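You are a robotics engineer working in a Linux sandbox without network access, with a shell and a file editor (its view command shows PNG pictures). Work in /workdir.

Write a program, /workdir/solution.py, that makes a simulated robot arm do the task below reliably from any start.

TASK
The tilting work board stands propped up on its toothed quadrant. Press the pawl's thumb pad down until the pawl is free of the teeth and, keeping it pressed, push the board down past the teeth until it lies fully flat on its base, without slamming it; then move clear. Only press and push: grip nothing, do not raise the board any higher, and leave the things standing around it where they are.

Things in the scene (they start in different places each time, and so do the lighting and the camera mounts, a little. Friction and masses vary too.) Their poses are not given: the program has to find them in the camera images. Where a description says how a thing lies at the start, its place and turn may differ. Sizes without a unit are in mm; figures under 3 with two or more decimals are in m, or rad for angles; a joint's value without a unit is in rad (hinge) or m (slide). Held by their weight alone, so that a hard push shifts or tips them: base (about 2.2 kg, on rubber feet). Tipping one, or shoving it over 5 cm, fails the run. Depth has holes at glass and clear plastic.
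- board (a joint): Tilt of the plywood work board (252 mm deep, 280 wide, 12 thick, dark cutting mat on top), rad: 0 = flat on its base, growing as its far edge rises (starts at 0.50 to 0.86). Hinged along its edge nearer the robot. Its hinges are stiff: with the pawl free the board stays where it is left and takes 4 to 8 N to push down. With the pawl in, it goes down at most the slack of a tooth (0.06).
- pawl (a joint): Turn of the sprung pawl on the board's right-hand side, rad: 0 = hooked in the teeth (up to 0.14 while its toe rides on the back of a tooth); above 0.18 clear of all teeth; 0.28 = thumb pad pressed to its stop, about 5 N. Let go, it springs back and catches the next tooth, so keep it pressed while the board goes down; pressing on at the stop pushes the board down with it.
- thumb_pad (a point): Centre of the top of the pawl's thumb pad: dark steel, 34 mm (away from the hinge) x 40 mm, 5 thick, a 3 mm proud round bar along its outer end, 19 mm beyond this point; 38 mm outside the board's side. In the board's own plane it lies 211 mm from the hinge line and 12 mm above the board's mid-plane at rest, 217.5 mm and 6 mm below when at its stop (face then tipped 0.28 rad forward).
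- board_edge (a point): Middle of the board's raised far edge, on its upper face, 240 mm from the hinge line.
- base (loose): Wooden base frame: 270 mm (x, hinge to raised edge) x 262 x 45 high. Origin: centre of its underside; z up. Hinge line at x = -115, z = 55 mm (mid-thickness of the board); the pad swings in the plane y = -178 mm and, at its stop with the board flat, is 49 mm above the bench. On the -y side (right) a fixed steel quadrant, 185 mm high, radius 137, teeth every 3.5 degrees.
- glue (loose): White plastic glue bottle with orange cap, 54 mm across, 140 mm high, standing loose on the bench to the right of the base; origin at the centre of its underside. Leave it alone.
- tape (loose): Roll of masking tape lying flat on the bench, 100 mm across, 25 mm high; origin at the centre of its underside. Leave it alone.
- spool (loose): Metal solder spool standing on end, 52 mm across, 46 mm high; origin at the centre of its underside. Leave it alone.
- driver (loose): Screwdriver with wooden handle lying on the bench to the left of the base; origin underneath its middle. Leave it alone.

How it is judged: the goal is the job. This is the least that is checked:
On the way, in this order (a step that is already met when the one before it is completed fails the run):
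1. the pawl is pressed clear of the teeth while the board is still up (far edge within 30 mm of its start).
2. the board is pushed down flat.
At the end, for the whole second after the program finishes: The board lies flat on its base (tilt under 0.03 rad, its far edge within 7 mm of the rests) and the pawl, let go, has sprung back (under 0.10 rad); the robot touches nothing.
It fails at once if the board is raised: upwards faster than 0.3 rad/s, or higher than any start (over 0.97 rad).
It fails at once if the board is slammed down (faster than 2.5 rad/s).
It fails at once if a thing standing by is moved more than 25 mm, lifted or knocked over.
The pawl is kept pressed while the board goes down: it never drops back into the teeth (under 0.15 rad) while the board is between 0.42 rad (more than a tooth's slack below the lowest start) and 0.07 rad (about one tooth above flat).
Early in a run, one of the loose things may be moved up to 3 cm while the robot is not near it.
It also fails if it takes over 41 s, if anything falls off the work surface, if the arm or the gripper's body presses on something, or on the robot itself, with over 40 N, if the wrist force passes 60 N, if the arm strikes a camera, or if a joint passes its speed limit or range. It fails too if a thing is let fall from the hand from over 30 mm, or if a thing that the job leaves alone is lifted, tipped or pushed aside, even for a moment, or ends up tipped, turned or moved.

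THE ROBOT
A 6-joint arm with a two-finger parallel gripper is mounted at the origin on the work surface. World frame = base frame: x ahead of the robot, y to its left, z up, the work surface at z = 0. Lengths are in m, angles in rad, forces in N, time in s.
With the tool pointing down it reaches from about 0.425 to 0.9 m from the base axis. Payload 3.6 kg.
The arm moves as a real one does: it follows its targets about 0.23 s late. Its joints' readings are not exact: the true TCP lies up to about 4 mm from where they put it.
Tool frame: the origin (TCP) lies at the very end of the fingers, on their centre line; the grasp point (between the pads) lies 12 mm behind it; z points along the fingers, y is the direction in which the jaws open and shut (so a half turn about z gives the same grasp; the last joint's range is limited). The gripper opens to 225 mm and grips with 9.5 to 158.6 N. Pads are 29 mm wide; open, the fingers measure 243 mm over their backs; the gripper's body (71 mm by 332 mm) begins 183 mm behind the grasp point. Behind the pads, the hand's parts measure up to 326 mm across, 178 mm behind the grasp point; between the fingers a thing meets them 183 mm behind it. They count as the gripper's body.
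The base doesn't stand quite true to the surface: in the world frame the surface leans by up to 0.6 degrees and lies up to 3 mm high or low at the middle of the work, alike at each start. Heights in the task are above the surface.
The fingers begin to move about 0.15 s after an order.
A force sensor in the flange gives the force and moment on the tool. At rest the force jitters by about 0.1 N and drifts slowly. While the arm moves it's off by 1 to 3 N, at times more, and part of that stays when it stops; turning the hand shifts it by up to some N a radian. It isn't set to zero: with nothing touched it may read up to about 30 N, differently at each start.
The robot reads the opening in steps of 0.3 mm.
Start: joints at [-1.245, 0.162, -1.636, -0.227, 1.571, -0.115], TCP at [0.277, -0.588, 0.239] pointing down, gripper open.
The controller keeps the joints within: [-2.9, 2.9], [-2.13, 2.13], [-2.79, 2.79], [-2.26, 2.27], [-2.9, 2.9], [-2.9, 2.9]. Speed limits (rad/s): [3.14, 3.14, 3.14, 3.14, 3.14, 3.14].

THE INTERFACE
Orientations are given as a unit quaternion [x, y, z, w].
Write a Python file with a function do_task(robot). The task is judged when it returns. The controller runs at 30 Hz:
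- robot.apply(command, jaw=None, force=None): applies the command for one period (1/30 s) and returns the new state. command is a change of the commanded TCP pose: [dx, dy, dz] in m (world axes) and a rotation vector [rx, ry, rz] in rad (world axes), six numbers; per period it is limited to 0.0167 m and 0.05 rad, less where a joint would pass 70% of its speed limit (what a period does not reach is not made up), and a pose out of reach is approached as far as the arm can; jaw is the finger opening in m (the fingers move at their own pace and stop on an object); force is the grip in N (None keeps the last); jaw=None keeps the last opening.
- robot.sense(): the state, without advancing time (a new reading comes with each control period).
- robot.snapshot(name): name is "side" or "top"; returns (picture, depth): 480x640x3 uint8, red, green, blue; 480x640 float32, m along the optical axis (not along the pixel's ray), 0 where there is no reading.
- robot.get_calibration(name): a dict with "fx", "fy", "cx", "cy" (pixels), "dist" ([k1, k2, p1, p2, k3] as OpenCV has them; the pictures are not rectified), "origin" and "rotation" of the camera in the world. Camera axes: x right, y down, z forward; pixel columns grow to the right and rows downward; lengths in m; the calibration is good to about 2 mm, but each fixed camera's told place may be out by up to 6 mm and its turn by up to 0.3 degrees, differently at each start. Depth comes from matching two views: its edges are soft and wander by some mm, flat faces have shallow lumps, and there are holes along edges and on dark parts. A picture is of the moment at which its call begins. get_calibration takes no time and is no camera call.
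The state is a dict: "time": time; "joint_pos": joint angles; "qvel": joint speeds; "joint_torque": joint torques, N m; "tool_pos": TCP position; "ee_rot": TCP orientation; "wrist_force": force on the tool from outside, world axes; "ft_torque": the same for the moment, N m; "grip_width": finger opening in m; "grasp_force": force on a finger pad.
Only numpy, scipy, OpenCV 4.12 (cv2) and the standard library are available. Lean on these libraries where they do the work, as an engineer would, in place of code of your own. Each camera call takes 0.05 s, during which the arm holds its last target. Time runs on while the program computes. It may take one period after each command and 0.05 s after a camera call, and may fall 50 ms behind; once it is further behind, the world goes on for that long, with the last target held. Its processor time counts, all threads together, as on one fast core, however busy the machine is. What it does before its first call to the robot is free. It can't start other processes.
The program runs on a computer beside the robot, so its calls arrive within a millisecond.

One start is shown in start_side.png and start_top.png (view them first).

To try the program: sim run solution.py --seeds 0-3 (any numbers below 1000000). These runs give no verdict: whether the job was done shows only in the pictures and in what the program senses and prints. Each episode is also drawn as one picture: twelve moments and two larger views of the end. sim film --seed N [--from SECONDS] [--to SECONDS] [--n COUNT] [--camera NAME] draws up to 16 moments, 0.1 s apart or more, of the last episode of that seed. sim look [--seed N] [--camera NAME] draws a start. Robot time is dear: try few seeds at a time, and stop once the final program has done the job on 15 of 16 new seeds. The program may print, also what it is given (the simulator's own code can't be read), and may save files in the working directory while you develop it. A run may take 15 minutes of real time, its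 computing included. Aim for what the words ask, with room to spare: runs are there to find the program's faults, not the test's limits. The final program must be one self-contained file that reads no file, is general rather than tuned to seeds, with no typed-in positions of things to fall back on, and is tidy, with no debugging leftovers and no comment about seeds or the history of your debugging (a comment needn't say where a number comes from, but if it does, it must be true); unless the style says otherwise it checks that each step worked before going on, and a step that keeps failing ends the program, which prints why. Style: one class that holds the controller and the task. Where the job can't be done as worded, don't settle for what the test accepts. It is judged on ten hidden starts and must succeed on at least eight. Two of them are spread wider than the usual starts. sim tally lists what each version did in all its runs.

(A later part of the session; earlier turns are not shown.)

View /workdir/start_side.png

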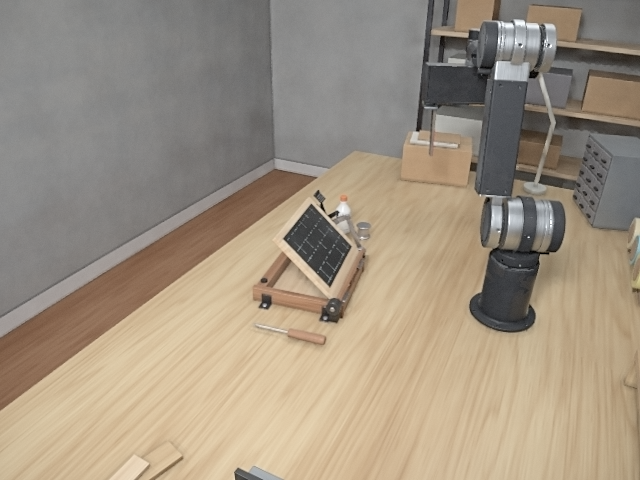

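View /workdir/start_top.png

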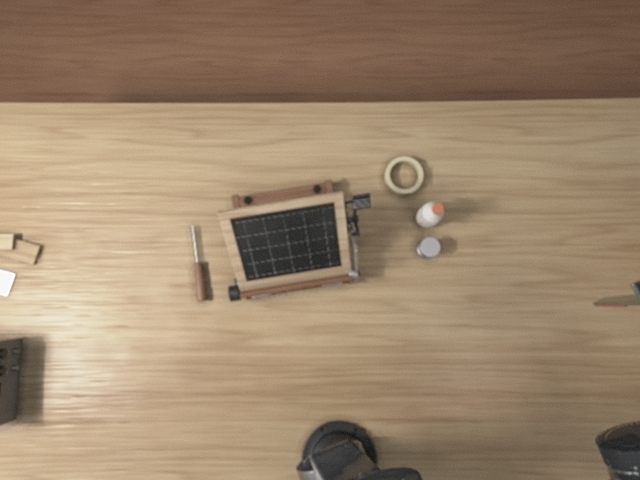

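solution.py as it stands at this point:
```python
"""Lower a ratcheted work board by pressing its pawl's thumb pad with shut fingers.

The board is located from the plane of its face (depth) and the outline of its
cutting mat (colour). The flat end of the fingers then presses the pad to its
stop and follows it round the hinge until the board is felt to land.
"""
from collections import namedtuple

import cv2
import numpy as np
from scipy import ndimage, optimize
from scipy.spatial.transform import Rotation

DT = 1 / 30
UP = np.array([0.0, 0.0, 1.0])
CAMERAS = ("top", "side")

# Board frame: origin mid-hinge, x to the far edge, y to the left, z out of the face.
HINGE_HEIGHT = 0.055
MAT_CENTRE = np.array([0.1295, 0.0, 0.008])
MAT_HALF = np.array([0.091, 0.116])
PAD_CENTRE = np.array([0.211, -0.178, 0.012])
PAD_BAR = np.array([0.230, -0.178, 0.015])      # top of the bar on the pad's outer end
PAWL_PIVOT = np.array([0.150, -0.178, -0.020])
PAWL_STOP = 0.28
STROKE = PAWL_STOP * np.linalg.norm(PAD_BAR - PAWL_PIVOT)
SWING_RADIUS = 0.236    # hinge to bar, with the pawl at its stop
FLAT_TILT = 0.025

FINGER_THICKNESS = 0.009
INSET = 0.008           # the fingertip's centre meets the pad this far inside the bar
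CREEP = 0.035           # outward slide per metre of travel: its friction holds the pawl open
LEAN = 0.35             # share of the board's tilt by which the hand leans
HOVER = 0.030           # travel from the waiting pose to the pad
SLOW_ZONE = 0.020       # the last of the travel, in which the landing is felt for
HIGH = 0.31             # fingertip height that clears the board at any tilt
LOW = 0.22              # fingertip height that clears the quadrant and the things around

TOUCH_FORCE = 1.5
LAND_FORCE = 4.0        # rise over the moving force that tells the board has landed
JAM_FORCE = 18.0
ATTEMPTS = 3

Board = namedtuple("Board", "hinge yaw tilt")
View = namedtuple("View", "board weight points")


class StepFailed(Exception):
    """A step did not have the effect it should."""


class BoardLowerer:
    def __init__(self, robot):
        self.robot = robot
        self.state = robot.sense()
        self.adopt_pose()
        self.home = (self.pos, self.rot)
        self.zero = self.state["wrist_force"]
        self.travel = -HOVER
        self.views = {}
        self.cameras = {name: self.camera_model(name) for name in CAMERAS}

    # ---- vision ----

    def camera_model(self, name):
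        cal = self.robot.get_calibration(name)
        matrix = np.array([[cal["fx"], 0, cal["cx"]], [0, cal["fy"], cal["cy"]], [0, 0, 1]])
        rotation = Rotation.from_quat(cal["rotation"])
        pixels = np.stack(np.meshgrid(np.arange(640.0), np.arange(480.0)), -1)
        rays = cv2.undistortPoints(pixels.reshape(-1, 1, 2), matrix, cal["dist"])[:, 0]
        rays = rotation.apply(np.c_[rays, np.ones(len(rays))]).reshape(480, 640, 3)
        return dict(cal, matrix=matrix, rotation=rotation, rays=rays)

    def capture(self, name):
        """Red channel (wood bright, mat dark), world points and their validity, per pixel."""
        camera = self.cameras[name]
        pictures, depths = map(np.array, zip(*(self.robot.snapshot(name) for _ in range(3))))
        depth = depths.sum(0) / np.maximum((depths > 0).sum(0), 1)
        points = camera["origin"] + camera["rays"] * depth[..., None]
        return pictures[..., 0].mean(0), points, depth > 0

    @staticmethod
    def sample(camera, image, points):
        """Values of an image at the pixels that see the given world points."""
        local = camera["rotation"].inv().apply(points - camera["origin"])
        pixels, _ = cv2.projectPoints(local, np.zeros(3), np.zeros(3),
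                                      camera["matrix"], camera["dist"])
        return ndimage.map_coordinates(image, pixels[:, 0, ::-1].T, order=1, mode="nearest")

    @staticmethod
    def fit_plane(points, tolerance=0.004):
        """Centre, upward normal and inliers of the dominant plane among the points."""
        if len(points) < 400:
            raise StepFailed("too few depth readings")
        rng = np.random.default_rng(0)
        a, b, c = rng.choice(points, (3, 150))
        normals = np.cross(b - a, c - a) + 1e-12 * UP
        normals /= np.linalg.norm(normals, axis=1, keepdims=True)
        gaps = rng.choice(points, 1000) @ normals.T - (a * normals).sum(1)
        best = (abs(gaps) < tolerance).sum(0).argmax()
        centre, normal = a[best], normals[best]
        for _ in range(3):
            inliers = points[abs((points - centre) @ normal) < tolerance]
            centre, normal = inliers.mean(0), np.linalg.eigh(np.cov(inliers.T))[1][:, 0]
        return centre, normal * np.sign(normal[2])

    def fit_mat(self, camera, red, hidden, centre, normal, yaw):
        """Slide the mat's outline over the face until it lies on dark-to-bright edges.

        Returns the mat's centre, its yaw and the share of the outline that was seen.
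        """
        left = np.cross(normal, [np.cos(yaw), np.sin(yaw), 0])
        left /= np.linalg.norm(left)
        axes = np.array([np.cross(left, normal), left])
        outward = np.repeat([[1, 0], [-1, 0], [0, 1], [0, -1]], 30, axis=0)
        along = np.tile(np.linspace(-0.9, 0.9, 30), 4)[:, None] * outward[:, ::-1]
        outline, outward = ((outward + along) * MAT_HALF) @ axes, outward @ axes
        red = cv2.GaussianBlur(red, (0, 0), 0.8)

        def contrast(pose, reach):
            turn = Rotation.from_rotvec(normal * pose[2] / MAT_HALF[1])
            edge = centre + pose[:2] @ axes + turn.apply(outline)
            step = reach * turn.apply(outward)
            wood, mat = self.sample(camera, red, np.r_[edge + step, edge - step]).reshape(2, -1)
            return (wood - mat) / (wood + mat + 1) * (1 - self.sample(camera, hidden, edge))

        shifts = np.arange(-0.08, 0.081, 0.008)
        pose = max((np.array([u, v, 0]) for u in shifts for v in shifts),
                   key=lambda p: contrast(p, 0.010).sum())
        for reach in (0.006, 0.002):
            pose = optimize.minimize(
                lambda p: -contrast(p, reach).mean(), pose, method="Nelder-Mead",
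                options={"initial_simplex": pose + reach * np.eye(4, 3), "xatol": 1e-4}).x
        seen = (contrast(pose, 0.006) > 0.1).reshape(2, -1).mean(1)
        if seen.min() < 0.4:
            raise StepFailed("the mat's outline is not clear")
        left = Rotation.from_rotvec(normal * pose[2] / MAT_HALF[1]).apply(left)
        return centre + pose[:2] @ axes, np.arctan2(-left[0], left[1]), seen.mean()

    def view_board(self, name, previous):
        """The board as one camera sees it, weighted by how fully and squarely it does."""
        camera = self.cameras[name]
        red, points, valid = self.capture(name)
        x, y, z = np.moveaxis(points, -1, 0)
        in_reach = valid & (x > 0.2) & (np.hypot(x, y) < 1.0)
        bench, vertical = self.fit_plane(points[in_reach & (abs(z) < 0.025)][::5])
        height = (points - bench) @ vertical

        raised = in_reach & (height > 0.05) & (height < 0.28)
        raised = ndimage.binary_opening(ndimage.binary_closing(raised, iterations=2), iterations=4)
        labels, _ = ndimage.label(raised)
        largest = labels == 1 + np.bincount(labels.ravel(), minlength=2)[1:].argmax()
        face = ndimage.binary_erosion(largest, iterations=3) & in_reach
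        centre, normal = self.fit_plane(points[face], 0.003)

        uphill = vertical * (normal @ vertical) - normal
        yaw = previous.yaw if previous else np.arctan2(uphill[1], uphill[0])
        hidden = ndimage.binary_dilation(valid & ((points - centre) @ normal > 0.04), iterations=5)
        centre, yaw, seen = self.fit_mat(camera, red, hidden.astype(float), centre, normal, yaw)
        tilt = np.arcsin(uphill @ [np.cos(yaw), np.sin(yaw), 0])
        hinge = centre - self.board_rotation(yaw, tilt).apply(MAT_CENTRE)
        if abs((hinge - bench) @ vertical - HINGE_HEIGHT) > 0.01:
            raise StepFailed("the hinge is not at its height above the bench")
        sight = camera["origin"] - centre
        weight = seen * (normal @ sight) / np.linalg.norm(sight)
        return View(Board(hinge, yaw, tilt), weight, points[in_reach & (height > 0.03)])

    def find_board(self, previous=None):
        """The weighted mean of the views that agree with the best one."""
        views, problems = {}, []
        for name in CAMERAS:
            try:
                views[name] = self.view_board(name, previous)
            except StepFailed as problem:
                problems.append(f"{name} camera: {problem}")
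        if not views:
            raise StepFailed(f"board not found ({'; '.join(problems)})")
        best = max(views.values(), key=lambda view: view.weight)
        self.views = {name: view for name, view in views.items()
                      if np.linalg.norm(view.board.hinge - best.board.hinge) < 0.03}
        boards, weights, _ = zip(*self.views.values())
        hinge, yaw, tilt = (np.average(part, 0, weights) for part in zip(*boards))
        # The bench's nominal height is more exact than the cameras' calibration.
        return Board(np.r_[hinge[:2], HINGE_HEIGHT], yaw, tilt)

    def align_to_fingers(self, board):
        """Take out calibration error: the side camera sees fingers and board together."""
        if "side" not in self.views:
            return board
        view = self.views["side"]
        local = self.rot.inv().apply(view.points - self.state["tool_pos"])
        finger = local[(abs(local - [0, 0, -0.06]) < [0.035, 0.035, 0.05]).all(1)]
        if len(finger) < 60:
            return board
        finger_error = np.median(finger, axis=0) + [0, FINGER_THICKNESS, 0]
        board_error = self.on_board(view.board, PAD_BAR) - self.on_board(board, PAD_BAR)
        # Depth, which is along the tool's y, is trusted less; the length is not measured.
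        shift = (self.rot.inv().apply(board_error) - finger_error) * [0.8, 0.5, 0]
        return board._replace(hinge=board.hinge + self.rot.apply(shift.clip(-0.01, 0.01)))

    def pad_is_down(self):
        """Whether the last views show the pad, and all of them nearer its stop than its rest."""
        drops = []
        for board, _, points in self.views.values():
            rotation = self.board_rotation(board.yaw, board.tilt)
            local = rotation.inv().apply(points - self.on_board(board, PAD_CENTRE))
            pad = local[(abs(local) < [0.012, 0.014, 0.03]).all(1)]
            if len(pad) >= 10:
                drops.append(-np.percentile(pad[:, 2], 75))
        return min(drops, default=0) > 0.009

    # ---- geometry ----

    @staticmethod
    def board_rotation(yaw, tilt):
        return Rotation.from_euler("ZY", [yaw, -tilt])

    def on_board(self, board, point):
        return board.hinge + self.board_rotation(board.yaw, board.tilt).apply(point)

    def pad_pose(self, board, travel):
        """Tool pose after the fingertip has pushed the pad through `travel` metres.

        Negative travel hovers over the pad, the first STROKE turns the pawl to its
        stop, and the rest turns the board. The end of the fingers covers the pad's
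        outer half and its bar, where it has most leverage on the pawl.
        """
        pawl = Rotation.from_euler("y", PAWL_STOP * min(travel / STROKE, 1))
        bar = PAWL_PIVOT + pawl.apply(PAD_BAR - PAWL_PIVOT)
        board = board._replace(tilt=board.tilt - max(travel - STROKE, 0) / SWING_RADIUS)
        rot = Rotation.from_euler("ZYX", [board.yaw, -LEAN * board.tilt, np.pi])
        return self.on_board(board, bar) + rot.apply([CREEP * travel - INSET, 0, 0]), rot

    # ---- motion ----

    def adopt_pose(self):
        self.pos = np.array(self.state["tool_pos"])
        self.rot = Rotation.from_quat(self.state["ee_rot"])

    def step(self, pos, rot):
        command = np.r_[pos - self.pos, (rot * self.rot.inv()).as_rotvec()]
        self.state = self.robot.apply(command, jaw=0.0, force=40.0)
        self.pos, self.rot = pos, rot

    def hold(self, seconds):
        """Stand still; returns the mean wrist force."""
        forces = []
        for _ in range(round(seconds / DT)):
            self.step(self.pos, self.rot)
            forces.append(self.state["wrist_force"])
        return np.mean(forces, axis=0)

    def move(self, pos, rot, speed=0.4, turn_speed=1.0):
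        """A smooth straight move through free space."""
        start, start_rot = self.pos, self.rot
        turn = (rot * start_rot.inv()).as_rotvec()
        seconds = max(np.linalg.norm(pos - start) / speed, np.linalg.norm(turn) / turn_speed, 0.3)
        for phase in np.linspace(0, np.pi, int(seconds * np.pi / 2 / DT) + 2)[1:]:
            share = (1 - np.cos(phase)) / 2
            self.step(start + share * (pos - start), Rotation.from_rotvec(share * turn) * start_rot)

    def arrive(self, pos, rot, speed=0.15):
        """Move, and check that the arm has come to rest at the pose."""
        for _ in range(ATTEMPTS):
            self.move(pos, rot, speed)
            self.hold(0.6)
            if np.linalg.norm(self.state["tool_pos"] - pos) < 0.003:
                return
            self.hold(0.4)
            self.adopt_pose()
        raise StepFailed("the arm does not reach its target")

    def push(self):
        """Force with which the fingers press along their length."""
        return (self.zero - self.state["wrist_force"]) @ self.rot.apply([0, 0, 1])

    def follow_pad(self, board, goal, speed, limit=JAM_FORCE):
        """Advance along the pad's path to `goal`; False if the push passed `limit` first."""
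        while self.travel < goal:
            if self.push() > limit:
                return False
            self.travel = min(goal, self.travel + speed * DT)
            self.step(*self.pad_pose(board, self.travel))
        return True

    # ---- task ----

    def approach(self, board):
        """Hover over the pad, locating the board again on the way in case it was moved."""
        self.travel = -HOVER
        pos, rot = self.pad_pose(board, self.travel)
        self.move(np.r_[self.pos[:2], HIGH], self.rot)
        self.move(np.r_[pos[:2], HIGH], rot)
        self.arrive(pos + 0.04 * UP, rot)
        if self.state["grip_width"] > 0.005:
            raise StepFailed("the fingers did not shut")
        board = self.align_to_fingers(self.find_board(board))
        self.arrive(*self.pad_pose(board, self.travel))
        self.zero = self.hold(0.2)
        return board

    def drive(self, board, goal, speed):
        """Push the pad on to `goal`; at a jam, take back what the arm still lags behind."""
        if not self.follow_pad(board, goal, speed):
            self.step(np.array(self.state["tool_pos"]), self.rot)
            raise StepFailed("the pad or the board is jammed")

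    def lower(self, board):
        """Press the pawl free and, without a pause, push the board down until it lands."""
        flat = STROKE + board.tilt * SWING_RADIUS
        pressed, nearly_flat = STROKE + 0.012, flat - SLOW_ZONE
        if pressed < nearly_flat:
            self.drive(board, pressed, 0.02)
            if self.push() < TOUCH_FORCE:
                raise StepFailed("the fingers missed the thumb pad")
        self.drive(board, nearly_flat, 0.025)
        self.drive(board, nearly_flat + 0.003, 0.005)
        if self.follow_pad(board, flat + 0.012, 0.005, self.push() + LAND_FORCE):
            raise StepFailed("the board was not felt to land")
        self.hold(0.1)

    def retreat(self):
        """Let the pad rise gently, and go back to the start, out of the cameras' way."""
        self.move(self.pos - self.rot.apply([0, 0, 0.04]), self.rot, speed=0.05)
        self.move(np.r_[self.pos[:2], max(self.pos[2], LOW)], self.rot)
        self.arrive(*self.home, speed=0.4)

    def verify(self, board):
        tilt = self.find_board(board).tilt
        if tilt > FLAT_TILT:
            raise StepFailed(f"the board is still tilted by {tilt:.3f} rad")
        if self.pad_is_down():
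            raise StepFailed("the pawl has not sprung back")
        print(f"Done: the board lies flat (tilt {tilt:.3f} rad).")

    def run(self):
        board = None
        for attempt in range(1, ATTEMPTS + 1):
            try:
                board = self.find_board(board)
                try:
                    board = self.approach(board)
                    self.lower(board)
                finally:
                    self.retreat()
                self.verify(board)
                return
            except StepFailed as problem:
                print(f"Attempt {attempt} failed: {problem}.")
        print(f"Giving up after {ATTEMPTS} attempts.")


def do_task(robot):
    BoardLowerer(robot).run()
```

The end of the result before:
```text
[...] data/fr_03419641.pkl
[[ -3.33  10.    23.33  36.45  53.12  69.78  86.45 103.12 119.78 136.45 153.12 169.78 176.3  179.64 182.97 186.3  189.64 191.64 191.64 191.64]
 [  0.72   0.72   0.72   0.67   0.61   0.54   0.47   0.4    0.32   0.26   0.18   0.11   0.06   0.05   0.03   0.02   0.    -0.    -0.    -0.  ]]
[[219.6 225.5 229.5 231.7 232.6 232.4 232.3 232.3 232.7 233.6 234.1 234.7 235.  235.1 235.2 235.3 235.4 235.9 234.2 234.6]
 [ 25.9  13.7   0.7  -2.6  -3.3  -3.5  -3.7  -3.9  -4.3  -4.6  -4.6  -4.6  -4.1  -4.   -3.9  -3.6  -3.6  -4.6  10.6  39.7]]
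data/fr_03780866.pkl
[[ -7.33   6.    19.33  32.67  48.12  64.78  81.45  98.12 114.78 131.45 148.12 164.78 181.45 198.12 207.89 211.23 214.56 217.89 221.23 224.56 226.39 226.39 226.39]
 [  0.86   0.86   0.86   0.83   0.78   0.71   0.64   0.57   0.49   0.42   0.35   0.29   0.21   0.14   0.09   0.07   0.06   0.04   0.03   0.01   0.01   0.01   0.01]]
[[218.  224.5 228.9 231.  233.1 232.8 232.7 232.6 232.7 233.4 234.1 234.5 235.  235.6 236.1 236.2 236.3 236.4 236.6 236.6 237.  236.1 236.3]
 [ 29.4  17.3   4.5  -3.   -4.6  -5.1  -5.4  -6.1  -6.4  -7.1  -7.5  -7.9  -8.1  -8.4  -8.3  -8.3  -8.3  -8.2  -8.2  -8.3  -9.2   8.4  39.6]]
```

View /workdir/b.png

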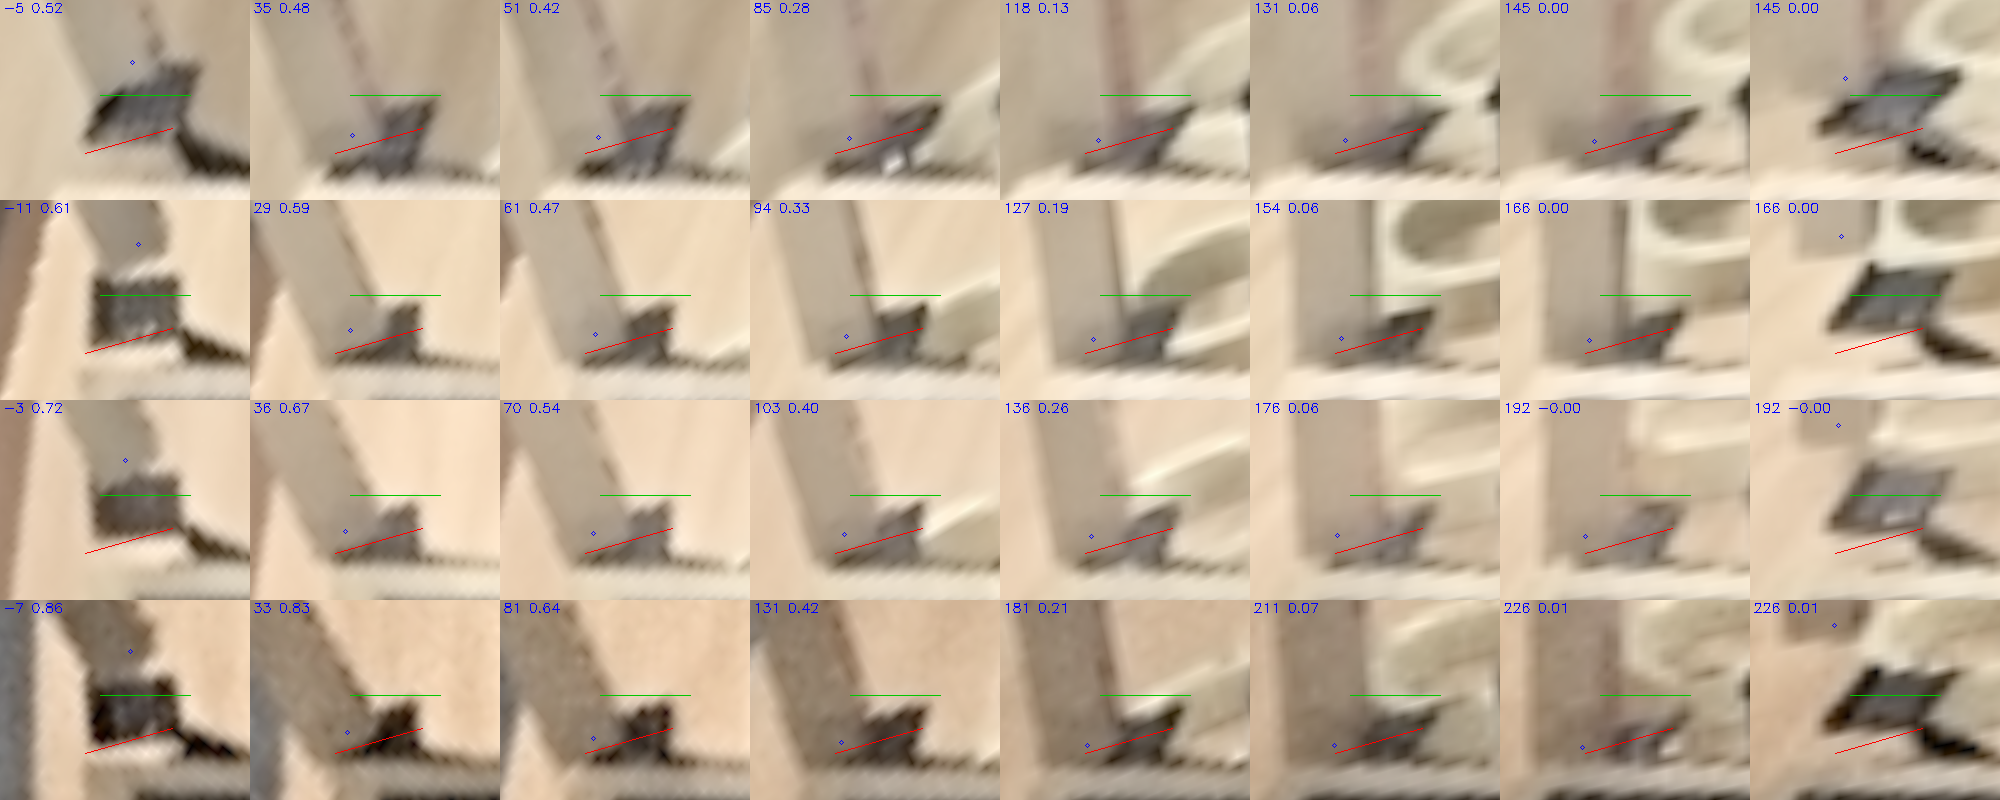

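```bash
cd /workdir; python3 - <<'E'
s=open('dev.py').read()
def r(a,b):
    global s
    assert a in s,a
    s=s.replace(a,b)
r("if self.push() < TOUCH_FORCE:",'if np.linalg.norm(self.state["wrist_force"] - self.zero) < TOUCH_FORCE:')
r("TOUCH_FORCE = 1.5","TOUCH_FORCE = 2.0")
r("and all of them nearer its stop than its rest.","and all that do show it below its rest.")
r("default=0) > 0.009","default=0) > PAD_SAG")
r("FLAT_TILT = 0.025\n","FLAT_TILT = 0.025\nPAD_SAG = 0.006         # most that a released pad may lie below its rest\n")
r("(x > 0.2) & (np.hypot","(x > 0.2) & (abs(y) < 0.65) & (np.hypot")
open('dev.py','w').write(s)
E
grep -v '#DBG' dev.py > solution.py; cat solution.py; sim run solution.py --seeds 100-107
```

```text
"""Lower a ratcheted work board by pressing its pawl's thumb pad with shut fingers.

The board is located from the plane of its face (depth) and the outline of its
cutting mat (colour). The flat end of the fingers then presses the pad to its
stop and follows it round the hinge until the board is felt to land.
"""
from collections import namedtuple

import cv2
import numpy as np
from scipy import ndimage, optimize
from scipy.spatial.transform import Rotation

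DT = 1 / 30
UP = np.array([0.0, 0.0, 1.0])
CAMERAS = ("top", "side")

# Board frame: origin mid-hinge, x to the far edge, y to the left, z out of the face.
HINGE_HEIGHT = 0.055
MAT_CENTRE = np.array([0.1295, 0.0, 0.008])
MAT_HALF = np.array([0.091, 0.116])
PAD_CENTRE = np.array([0.211, -0.178, 0.012])
PAD_BAR = np.array([0.230, -0.178, 0.015])      # top of the bar on the pad's outer end
PAWL_PIVOT = np.array([0.150, -0.178, -0.020])
PAWL_STOP = 0.28
STROKE = PAWL_STOP * np.linalg.norm(PAD_BAR - PAWL_PIVOT)
SWING_RADIUS = 0.236    # hinge to bar, with the pawl at its stop
FLAT_TILT = 0.025
PAD_SAG = 0.006         # most that a released pad may lie below its rest

FINGER_THICKNESS = 0.009
INSET = 0.008           # the fingertip's centre meets the pad this far inside the bar
CREEP = 0.035           # outward slide per metre of travel: its friction holds the pawl open
LEAN = 0.35             # share of the board's tilt by which the hand leans
HOVER = 0.030           # travel from the waiting pose to the pad
SLOW_ZONE = 0.020       # the last of the travel, in which the landing is felt for
HIGH = 0.31             # fingertip height that clears the board at any tilt
LOW = 0.22              # fingertip height that clears the quadrant and the things around

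TOUCH_FORCE = 2.0
LAND_FORCE = 4.0        # rise over the moving force that tells the board has landed
JAM_FORCE = 18.0
ATTEMPTS = 3

Board = namedtuple("Board", "hinge yaw tilt")
View = namedtuple("View", "board weight points")


class StepFailed(Exception):
    """A step did not have the effect it should."""


class BoardLowerer:
    def __init__(self, robot):
        self.robot = robot
        self.state = robot.sense()
        self.adopt_pose()
        self.home = (self.pos, self.rot)
        self.zero = self.state["wrist_force"]
        self.travel = -HOVER
        self.views = {}
        self.cameras = {name: self.camera_model(name) for name in CAMERAS}

    # ---- vision ----

    def camera_model(self, name):
        cal = self.robot.get_calibration(name)
        matrix = np.array([[cal["fx"], 0, cal["cx"]], [0, cal["fy"], cal["cy"]], [0, 0, 1]])
        rotation = Rotation.from_quat(cal["rotation"])
        pixels = np.stack(np.meshgrid(np.arange(640.0), np.arange(480.0)), -1)
        rays = cv2.undistortPoints(pixels.reshape(-1, 1, 2), matrix, cal["dist"])[:, 0]
        rays = rotation.apply(np.c_[rays, np.ones(len(rays))]).reshape(480, 640, 3)
        return dict(cal, matrix=matrix, rotation=rotation, rays=rays)

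    def capture(self, name):
        """Red channel (wood bright, mat dark), world points and their validity, per pixel."""
        camera = self.cameras[name]
        pictures, depths = map(np.array, zip(*(self.robot.snapshot(name) for _ in range(3))))
        depth = depths.sum(0) / np.maximum((depths > 0).sum(0), 1)
        points = camera["origin"] + camera["rays"] * depth[..., None]
        return pictures[..., 0].mean(0), points, depth > 0

    @staticmethod
    def sample(camera, image, points):
        """Values of an image at the pixels that see the given world points."""
        local = camera["rotation"].inv().apply(points - camera["origin"])
        pixels, _ = cv2.projectPoints(local, np.zeros(3), np.zeros(3),
                                      camera["matrix"], camera["dist"])
        return ndimage.map_coordinates(image, pixels[:, 0, ::-1].T, order=1, mode="nearest")

    @staticmethod
    def fit_plane(points, tolerance=0.004):
        """Centre, upward normal and inliers of the dominant plane among the points."""
        if len(points) < 400:
            raise StepFailed("too few depth readings")
        rng = np.random.default_rng(0)
        a, b, c = rng.choice(points, (3, 150))
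        normals = np.cross(b - a, c - a) + 1e-12 * UP
        normals /= np.linalg.norm(normals, axis=1, keepdims=True)
        gaps = rng.choice(points, 1000) @ normals.T - (a * normals).sum(1)
        best = (abs(gaps) < tolerance).sum(0).argmax()
        centre, normal = a[best], normals[best]
        for _ in range(3):
            inliers = points[abs((points - centre) @ normal) < tolerance]
            centre, normal = inliers.mean(0), np.linalg.eigh(np.cov(inliers.T))[1][:, 0]
        return centre, normal * np.sign(normal[2])

    def fit_mat(self, camera, red, hidden, centre, normal, yaw):
        """Slide the mat's outline over the face until it lies on dark-to-bright edges.

        Returns the mat's centre, its yaw and the share of the outline that was seen.
        """
        left = np.cross(normal, [np.cos(yaw), np.sin(yaw), 0])
        left /= np.linalg.norm(left)
        axes = np.array([np.cross(left, normal), left])
        outward = np.repeat([[1, 0], [-1, 0], [0, 1], [0, -1]], 30, axis=0)
        along = np.tile(np.linspace(-0.9, 0.9, 30), 4)[:, None] * outward[:, ::-1]
        outline, outward = ((outward + along) * MAT_HALF) @ axes, outward @ axes
        red = cv2.GaussianBlur(red, (0, 0), 0.8)

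        def contrast(pose, reach):
            turn = Rotation.from_rotvec(normal * pose[2] / MAT_HALF[1])
            edge = centre + pose[:2] @ axes + turn.apply(outline)
            step = reach * turn.apply(outward)
            wood, mat = self.sample(camera, red, np.r_[edge + step, edge - step]).reshape(2, -1)
            return (wood - mat) / (wood + mat + 1) * (1 - self.sample(camera, hidden, edge))

        shifts = np.arange(-0.08, 0.081, 0.008)
        pose = max((np.array([u, v, 0]) for u in shifts for v in shifts),
                   key=lambda p: contrast(p, 0.010).sum())
        for reach in (0.006, 0.002):
            pose = optimize.minimize(
                lambda p: -contrast(p, reach).mean(), pose, method="Nelder-Mead",
                options={"initial_simplex": pose + reach * np.eye(4, 3), "xatol": 1e-4}).x
        seen = (contrast(pose, 0.006) > 0.1).reshape(2, -1).mean(1)
        if seen.min() < 0.4:
            raise StepFailed("the mat's outline is not clear")
        left = Rotation.from_rotvec(normal * pose[2] / MAT_HALF[1]).apply(left)
        return centre + pose[:2] @ axes, np.arctan2(-left[0], left[1]), seen.mean()

    def view_board(self, name, previous):
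        """The board as one camera sees it, weighted by how fully and squarely it does."""
        camera = self.cameras[name]
        red, points, valid = self.capture(name)
        x, y, z = np.moveaxis(points, -1, 0)
        in_reach = valid & (x > 0.2) & (abs(y) < 0.65) & (np.hypot(x, y) < 1.0)
        bench, vertical = self.fit_plane(points[in_reach & (abs(z) < 0.025)][::5])
        height = (points - bench) @ vertical

        raised = in_reach & (height > 0.05) & (height < 0.28)
        raised = ndimage.binary_opening(ndimage.binary_closing(raised, iterations=2), iterations=4)
        labels, _ = ndimage.label(raised)
        largest = labels == 1 + np.bincount(labels.ravel(), minlength=2)[1:].argmax()
        face = ndimage.binary_erosion(largest, iterations=3) & in_reach
        centre, normal = self.fit_plane(points[face], 0.003)

        uphill = vertical * (normal @ vertical) - normal
        yaw = previous.yaw if previous else np.arctan2(uphill[1], uphill[0])
        hidden = ndimage.binary_dilation(valid & ((points - centre) @ normal > 0.04), iterations=5)
        centre, yaw, seen = self.fit_mat(camera, red, hidden.astype(float), centre, normal, yaw)
        tilt = np.arcsin(uphill @ [np.cos(yaw), np.sin(yaw), 0])
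        hinge = centre - self.board_rotation(yaw, tilt).apply(MAT_CENTRE)
        if abs((hinge - bench) @ vertical - HINGE_HEIGHT) > 0.01:
            raise StepFailed("the hinge is not at its height above the bench")
        sight = camera["origin"] - centre
        weight = seen * (normal @ sight) / np.linalg.norm(sight)
        return View(Board(hinge, yaw, tilt), weight, points[in_reach & (height > 0.03)])

    def find_board(self, previous=None):
        """The weighted mean of the views that agree with the best one."""
        views, problems = {}, []
        for name in CAMERAS:
            try:
                views[name] = self.view_board(name, previous)
            except StepFailed as problem:
                problems.append(f"{name} camera: {problem}")
        if not views:
            raise StepFailed(f"board not found ({'; '.join(problems)})")
        best = max(views.values(), key=lambda view: view.weight)
        self.views = {name: view for name, view in views.items()
                      if np.linalg.norm(view.board.hinge - best.board.hinge) < 0.03}
        boards, weights, _ = zip(*self.views.values())
        hinge, yaw, tilt = (np.average(part, 0, weights) for part in zip(*boards))
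        # The bench's nominal height is more exact than the cameras' calibration.
        return Board(np.r_[hinge[:2], HINGE_HEIGHT], yaw, tilt)

    def align_to_fingers(self, board):
        """Take out calibration error: the side camera sees fingers and board together."""
        if "side" not in self.views:
            return board
        view = self.views["side"]
        local = self.rot.inv().apply(view.points - self.state["tool_pos"])
        finger = local[(abs(local - [0, 0, -0.06]) < [0.035, 0.035, 0.05]).all(1)]
        if len(finger) < 60:
            return board
        finger_error = np.median(finger, axis=0) + [0, FINGER_THICKNESS, 0]
        board_error = self.on_board(view.board, PAD_BAR) - self.on_board(board, PAD_BAR)
        # Depth, which is along the tool's y, is trusted less; the length is not measured.
        shift = (self.rot.inv().apply(board_error) - finger_error) * [0.8, 0.5, 0]
        return board._replace(hinge=board.hinge + self.rot.apply(shift.clip(-0.01, 0.01)))

    def pad_is_down(self):
        """Whether the last views show the pad, and all that do show it below its rest."""
        drops = []
        for board, _, points in self.views.values():
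            rotation = self.board_rotation(board.yaw, board.tilt)
            local = rotation.inv().apply(points - self.on_board(board, PAD_CENTRE))
            pad = local[(abs(local) < [0.012, 0.014, 0.03]).all(1)]
            if len(pad) >= 10:
                drops.append(-np.percentile(pad[:, 2], 75))
        return min(drops, default=0) > PAD_SAG

    # ---- geometry ----

    @staticmethod
    def board_rotation(yaw, tilt):
        return Rotation.from_euler("ZY", [yaw, -tilt])

    def on_board(self, board, point):
        return board.hinge + self.board_rotation(board.yaw, board.tilt).apply(point)

    def pad_pose(self, board, travel):
        """Tool pose after the fingertip has pushed the pad through `travel` metres.

        Negative travel hovers over the pad, the first STROKE turns the pawl to its
        stop, and the rest turns the board. The end of the fingers covers the pad's
        outer half and its bar, where it has most leverage on the pawl.
        """
        pawl = Rotation.from_euler("y", PAWL_STOP * min(travel / STROKE, 1))
        bar = PAWL_PIVOT + pawl.apply(PAD_BAR - PAWL_PIVOT)
        board = board._replace(tilt=board.tilt - max(travel - STROKE, 0) / SWING_RADIUS)
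        rot = Rotation.from_euler("ZYX", [board.yaw, -LEAN * board.tilt, np.pi])
        return self.on_board(board, bar) + rot.apply([CREEP * travel - INSET, 0, 0]), rot

    # ---- motion ----

    def adopt_pose(self):
        self.pos = np.array(self.state["tool_pos"])
        self.rot = Rotation.from_quat(self.state["ee_rot"])

    def step(self, pos, rot):
        command = np.r_[pos - self.pos, (rot * self.rot.inv()).as_rotvec()]
        self.state = self.robot.apply(command, jaw=0.0, force=40.0)
        self.pos, self.rot = pos, rot

    def hold(self, seconds):
        """Stand still; returns the mean wrist force."""
        forces = []
        for _ in range(round(seconds / DT)):
            self.step(self.pos, self.rot)
            forces.append(self.state["wrist_force"])
        return np.mean(forces, axis=0)

    def move(self, pos, rot, speed=0.4, turn_speed=1.0):
        """A smooth straight move through free space."""
        start, start_rot = self.pos, self.rot
        turn = (rot * start_rot.inv()).as_rotvec()
        seconds = max(np.linalg.norm(pos - start) / speed, np.linalg.norm(turn) / turn_speed, 0.3)
        for phase in np.linspace(0, np.pi, int(seconds * np.pi / 2 / DT) + 2)[1:]:
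            share = (1 - np.cos(phase)) / 2
            self.step(start + share * (pos - start), Rotation.from_rotvec(share * turn) * start_rot)

    def arrive(self, pos, rot, speed=0.15):
        """Move, and check that the arm has come to rest at the pose."""
        for _ in range(ATTEMPTS):
            self.move(pos, rot, speed)
            self.hold(0.6)
            if np.linalg.norm(self.state["tool_pos"] - pos) < 0.003:
                return
            self.hold(0.4)
            self.adopt_pose()
        raise StepFailed("the arm does not reach its target")

    def push(self):
        """Force with which the fingers press along their length."""
        return (self.zero - self.state["wrist_force"]) @ self.rot.apply([0, 0, 1])

    def follow_pad(self, board, goal, speed, limit=JAM_FORCE):
        """Advance along the pad's path to `goal`; False if the push passed `limit` first."""
        while self.travel < goal:
            if self.push() > limit:
                return False
            self.travel = min(goal, self.travel + speed * DT)
            self.step(*self.pad_pose(board, self.travel))
        return True

    # ---- task ----

    def approach(self, board):
        """Hover over the pad, locating the board again on the way in case it was moved."""
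        self.travel = -HOVER
        pos, rot = self.pad_pose(board, self.travel)
        self.move(np.r_[self.pos[:2], HIGH], self.rot)
        self.move(np.r_[pos[:2], HIGH], rot)
        self.arrive(pos + 0.04 * UP, rot)
        if self.state["grip_width"] > 0.005:
            raise StepFailed("the fingers did not shut")
        board = self.align_to_fingers(self.find_board(board))
        self.arrive(*self.pad_pose(board, self.travel))
        self.zero = self.hold(0.2)
        return board

    def drive(self, board, goal, speed):
        """Push the pad on to `goal`; at a jam, take back what the arm still lags behind."""
        if not self.follow_pad(board, goal, speed):
            self.step(np.array(self.state["tool_pos"]), self.rot)
            raise StepFailed("the pad or the board is jammed")

    def lower(self, board):
        """Press the pawl free and, without a pause, push the board down until it lands."""
        flat = STROKE + board.tilt * SWING_RADIUS
        pressed, nearly_flat = STROKE + 0.012, flat - SLOW_ZONE
        if pressed < nearly_flat:
            self.drive(board, pressed, 0.02)
            if np.linalg.norm(self.state["wrist_force"] - self.zero) < TOUCH_FORCE:
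                raise StepFailed("the fingers missed the thumb pad")
        self.drive(board, nearly_flat, 0.025)
        self.drive(board, nearly_flat + 0.003, 0.005)
        if self.follow_pad(board, flat + 0.012, 0.005, self.push() + LAND_FORCE):
            raise StepFailed("the board was not felt to land")
        self.hold(0.1)

    def retreat(self):
        """Let the pad rise gently, and go back to the start, out of the cameras' way."""
        self.move(self.pos - self.rot.apply([0, 0, 0.04]), self.rot, speed=0.05)
        self.move(np.r_[self.pos[:2], max(self.pos[2], LOW)], self.rot)
        self.arrive(*self.home, speed=0.4)

    def verify(self, board):
        tilt = self.find_board(board).tilt
        if tilt > FLAT_TILT:
            raise StepFailed(f"the board is still tilted by {tilt:.3f} rad")
        if self.pad_is_down():
            raise StepFailed("the pawl has not sprung back")
        print(f"Done: the board lies flat (tilt {tilt:.3f} rad).")

    def run(self):
        board = None
        for attempt in range(1, ATTEMPTS + 1):
            try:
                board = self.find_board(board)
                try:
                    board = self.approach(board)
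                    self.lower(board)
                finally:
                    self.retreat()
                self.verify(board)
                return
            except StepFailed as problem:
                print(f"Attempt {attempt} failed: {problem}.")
        print(f"Giving up after {ATTEMPTS} attempts.")


def do_task(robot):
    BoardLowerer(robot).run()
seed 100: ran (27.57 s, 0.51 s of it while the program computed)
  peaks (forces smoothed over 0.04 s; joint_speed as a share of its limit): {'wrist_N': 15.93, 'joint_speed': 0.26}
  printed:
    Done: the board lies flat (tilt 0.001 rad).
seed 101: ran (25.77 s, 0.51 s of it while the program computed)
  peaks (forces smoothed over 0.04 s; joint_speed as a share of its limit): {'wrist_N': 14.59, 'joint_speed': 0.25}
  printed:
    Done: the board lies flat (tilt -0.000 rad).
seed 102: ran (25.44 s, 0.54 s of it while the program computed)
  peaks (forces smoothed over 0.04 s; joint_speed as a share of its limit): {'wrist_N': 16.28, 'joint_speed': 0.3}
  printed:
    Done: the board lies flat (tilt -0.002 rad).
seed 103: ran (26.08 s, 0.52 s of it while the program computed)
  peaks (forces smoothed over 0.04 s; joint_speed as a share of its limit): {'wrist_N': 15.42, 'joint_speed': 0.28}
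  printed:
    Done: the board lies flat (tilt -0.003 rad).
seed 104: ran (24.92 s, 0.53 s of it while the program computed)
  peaks (forces smoothed over 0.04 s; joint_speed as a share of its limit): {'wrist_N': 15.38, 'joint_speed': 0.28}
  printed:
    Done: the board lies flat (tilt 0.007 rad).
seed 105: ran (25.91 s, 0.51 s of it while the program computed)
  peaks (forces smoothed over 0.04 s; joint_speed as a share of its limit): {'wrist_N': 13.79, 'joint_speed': 0.29}
  printed:
    Done: the board lies flat (tilt 0.007 rad).
seed 106: ran (27.26 s, 0.53 s of it while the program computed)
  peaks (forces smoothed over 0.04 s; joint_speed as a share of its limit): {'wrist_N': 15.76, 'joint_speed': 0.29}
  printed:
    Done: the board lies flat (tilt -0.001 rad).
seed 107: ran (25.55 s, 0.55 s of it while the program computed)
  peaks (forces smoothed over 0.04 s; joint_speed as a share of its limit): {'wrist_N': 15.35, 'joint_speed': 0.29}
  printed:
    Done: the board lies flat (tilt 0.004 rad).
seed 100 drawn, picture: /workdir/pics/film_22_100.png
seed 101 drawn, picture: /workdir/pics/film_22_101.png
seed 102 drawn, picture: /workdir/pics/film_22_102.png
seed 103 drawn, picture: /workdir/pics/film_22_103.png
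seed 104 drawn, picture: /workdir/pics/film_22_104.png
seed 105 drawn, picture: /workdir/pics/film_22_105.png
seed 106 drawn, picture: /workdir/pics/film_22_106.png
seed 107 drawn, picture: /workdir/pics/film_22_107.png
8 run
```

```bash
cd /workdir; sed -i 's/Centre, upward normal and inliers of/Centre and upward normal of/' solution.py dev.py; sim run solution.py --seeds 108-115 | grep -v drawn; sim tally
python3 - <<'E'
import cv2,glob,numpy as np
T=[]
for s in range(100,116):
    im=cv2.imread(glob.glob(f'pics/film_*_{s}.png')[0])
    c=lambda r,k:cv2.resize(im[225*r+70:225*r+190,300*k+85:300*k+215],(260,240),interpolation=cv2.INTER_CUBIC)
    t=np.hstack([c(0,0),c(2,3),im[780:1050,110:510][:240]]);cv2.putText(t,str(s),(4,18),0,.6,(0,255,255),2);T.append(t)
cv2.imwrite('a.png',np.hstack([np.vstack(T[:8]),np.vstack(T[8:])]))
E
```

View /workdir/a.png

```text
seed 108: ran (24.67 s, 0.54 s of it while the program computed)
  peaks (forces smoothed over 0.04 s; joint_speed as a share of its limit): {'wrist_N': 13.07, 'joint_speed': 0.26}
  printed:
    Done: the board lies flat (tilt 0.004 rad).
seed 109: ran (26.98 s, 0.55 s of it while the program computed)
  peaks (forces smoothed over 0.04 s; joint_speed as a share of its limit): {'wrist_N': 13.83, 'joint_speed': 0.27}
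  printed:
    Done: the board lies flat (tilt 0.001 rad).
seed 110: ran (25.22 s, 0.53 s of it while the program computed)
  peaks (forces smoothed over 0.04 s; joint_speed as a share of its limit): {'wrist_N': 13.54, 'joint_speed': 0.25}
  printed:
    Done: the board lies flat (tilt 0.001 rad).
seed 111: ran (26.12 s, 0.56 s of it while the program computed)
  peaks (forces smoothed over 0.04 s; joint_speed as a share of its limit): {'wrist_N': 15.84, 'joint_speed': 0.26}
  printed:
    Done: the board lies flat (tilt 0.004 rad).
seed 112: ran (24.8 s, 0.53 s of it while the program computed)
  peaks (forces smoothed over 0.04 s; joint_speed as a share of its limit): {'wrist_N': 13.36, 'joint_speed': 0.29}
  printed:
    Done: the board lies flat (tilt 0.002 rad).
seed 113: ran (25.66 s, 0.53 s of it while the program computed)
  peaks (forces smoothed over 0.04 s; joint_speed as a share of its limit): {'wrist_N': 13.04, 'joint_speed': 0.27}
  printed:
    Done: the board lies flat (tilt -0.001 rad).
seed 114: ran (25.41 s, 0.54 s of it while the program computed)
  peaks (forces smoothed over 0.04 s; joint_speed as a share of its limit): {'wrist_N': 13.53, 'joint_speed': 0.29}
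  printed:
    Done: the board lies flat (tilt 0.001 rad).
seed 115: ran (23.75 s, 0.52 s of it while the program computed)
  peaks (forces smoothed over 0.04 s; joint_speed as a share of its limit): {'wrist_N': 14.43, 'joint_speed': 0.26}
  printed:
    Done: the board lies flat (tilt 0.002 rad).
8 run
version 1, grab.py: 6 runs, on seeds 0-5; peak wrist force 0 N, highest fall 0 mm, largest shift of a thing to be left alone 0 mm
version 2, solution.py: 2 runs, on seeds 0-1; peak wrist force 31 N, highest fall 0 mm, largest shift of a thing to be left alone 0 mm
version 3, dbg.py: 2 runs, on seeds 2-3; peak wrist force 29 N, highest fall 0 mm, largest shift of a thing to be left alone 0 mm
version 4, dbg.py: 4 runs, on seeds 4-7; peak wrist force 15 N, highest fall 0 mm, largest shift of a thing to be left alone 0 mm
version 5, solution.py: 8 runs, on seeds 100-107; peak wrist force 16 N, highest fall 0 mm, largest shift of a thing to be left alone 0 mm
version 6, solution.py as it stands: 8 runs, on seeds 108-115; peak wrist force 16 N, highest fall 0 mm, largest shift of a thing to be left alone 0 mm
```

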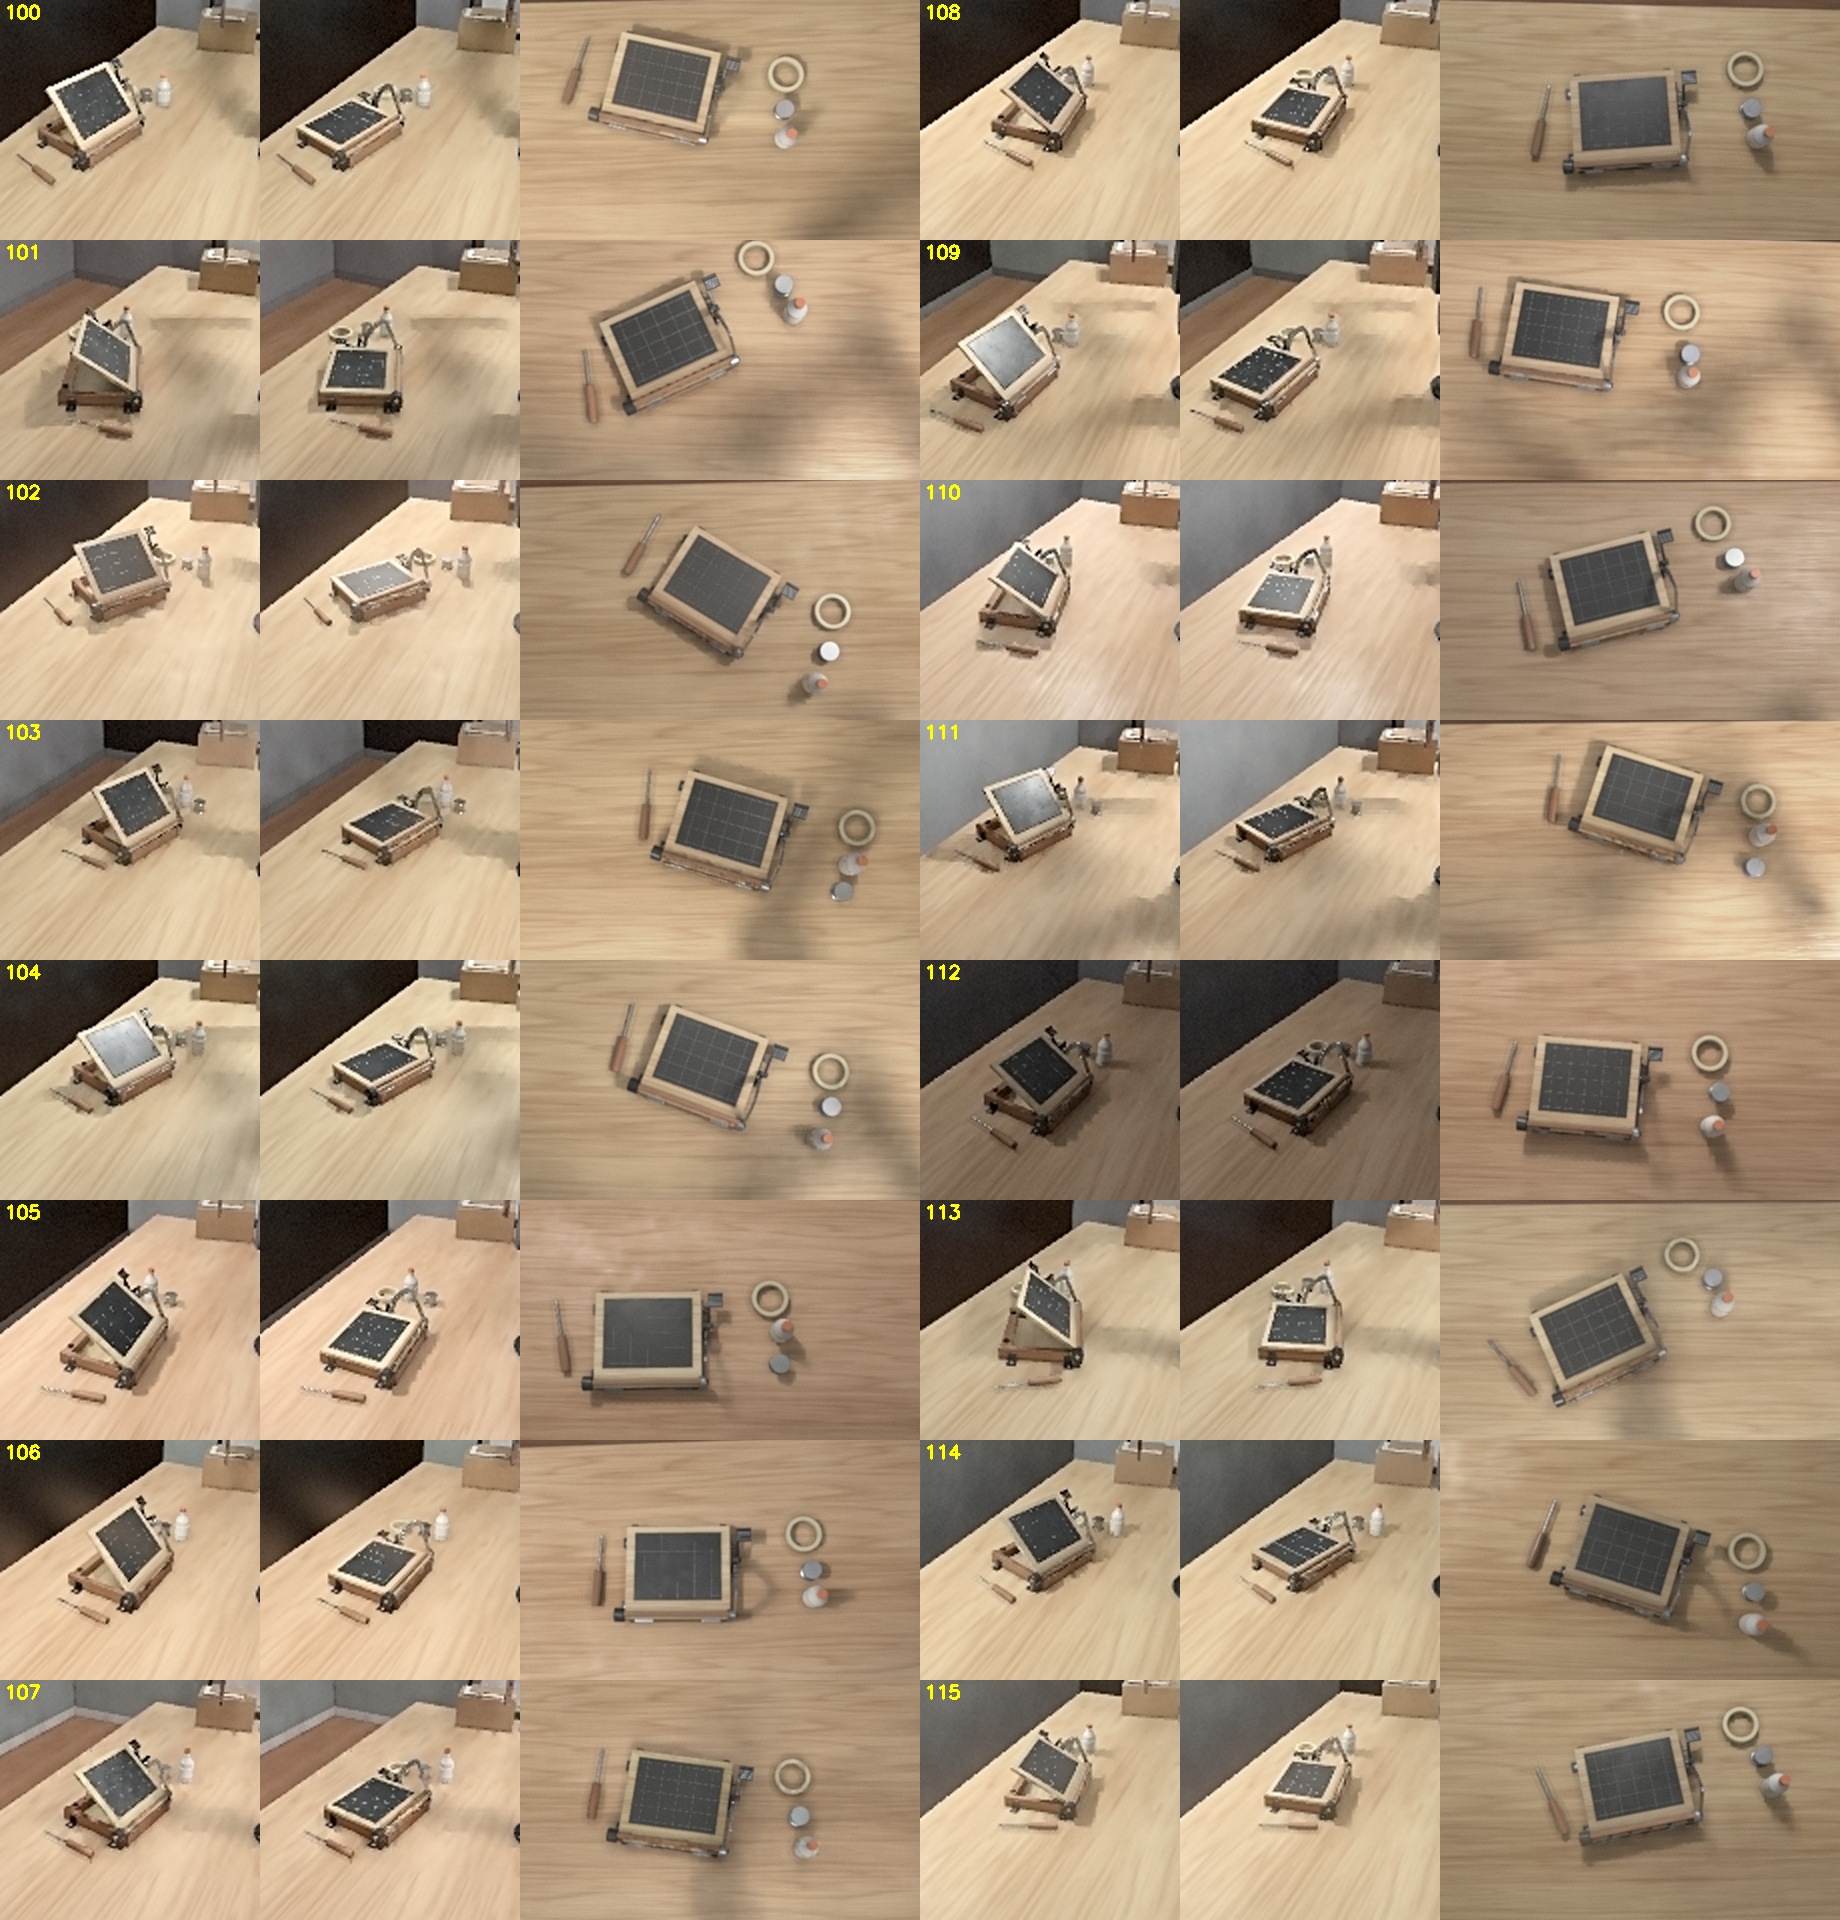

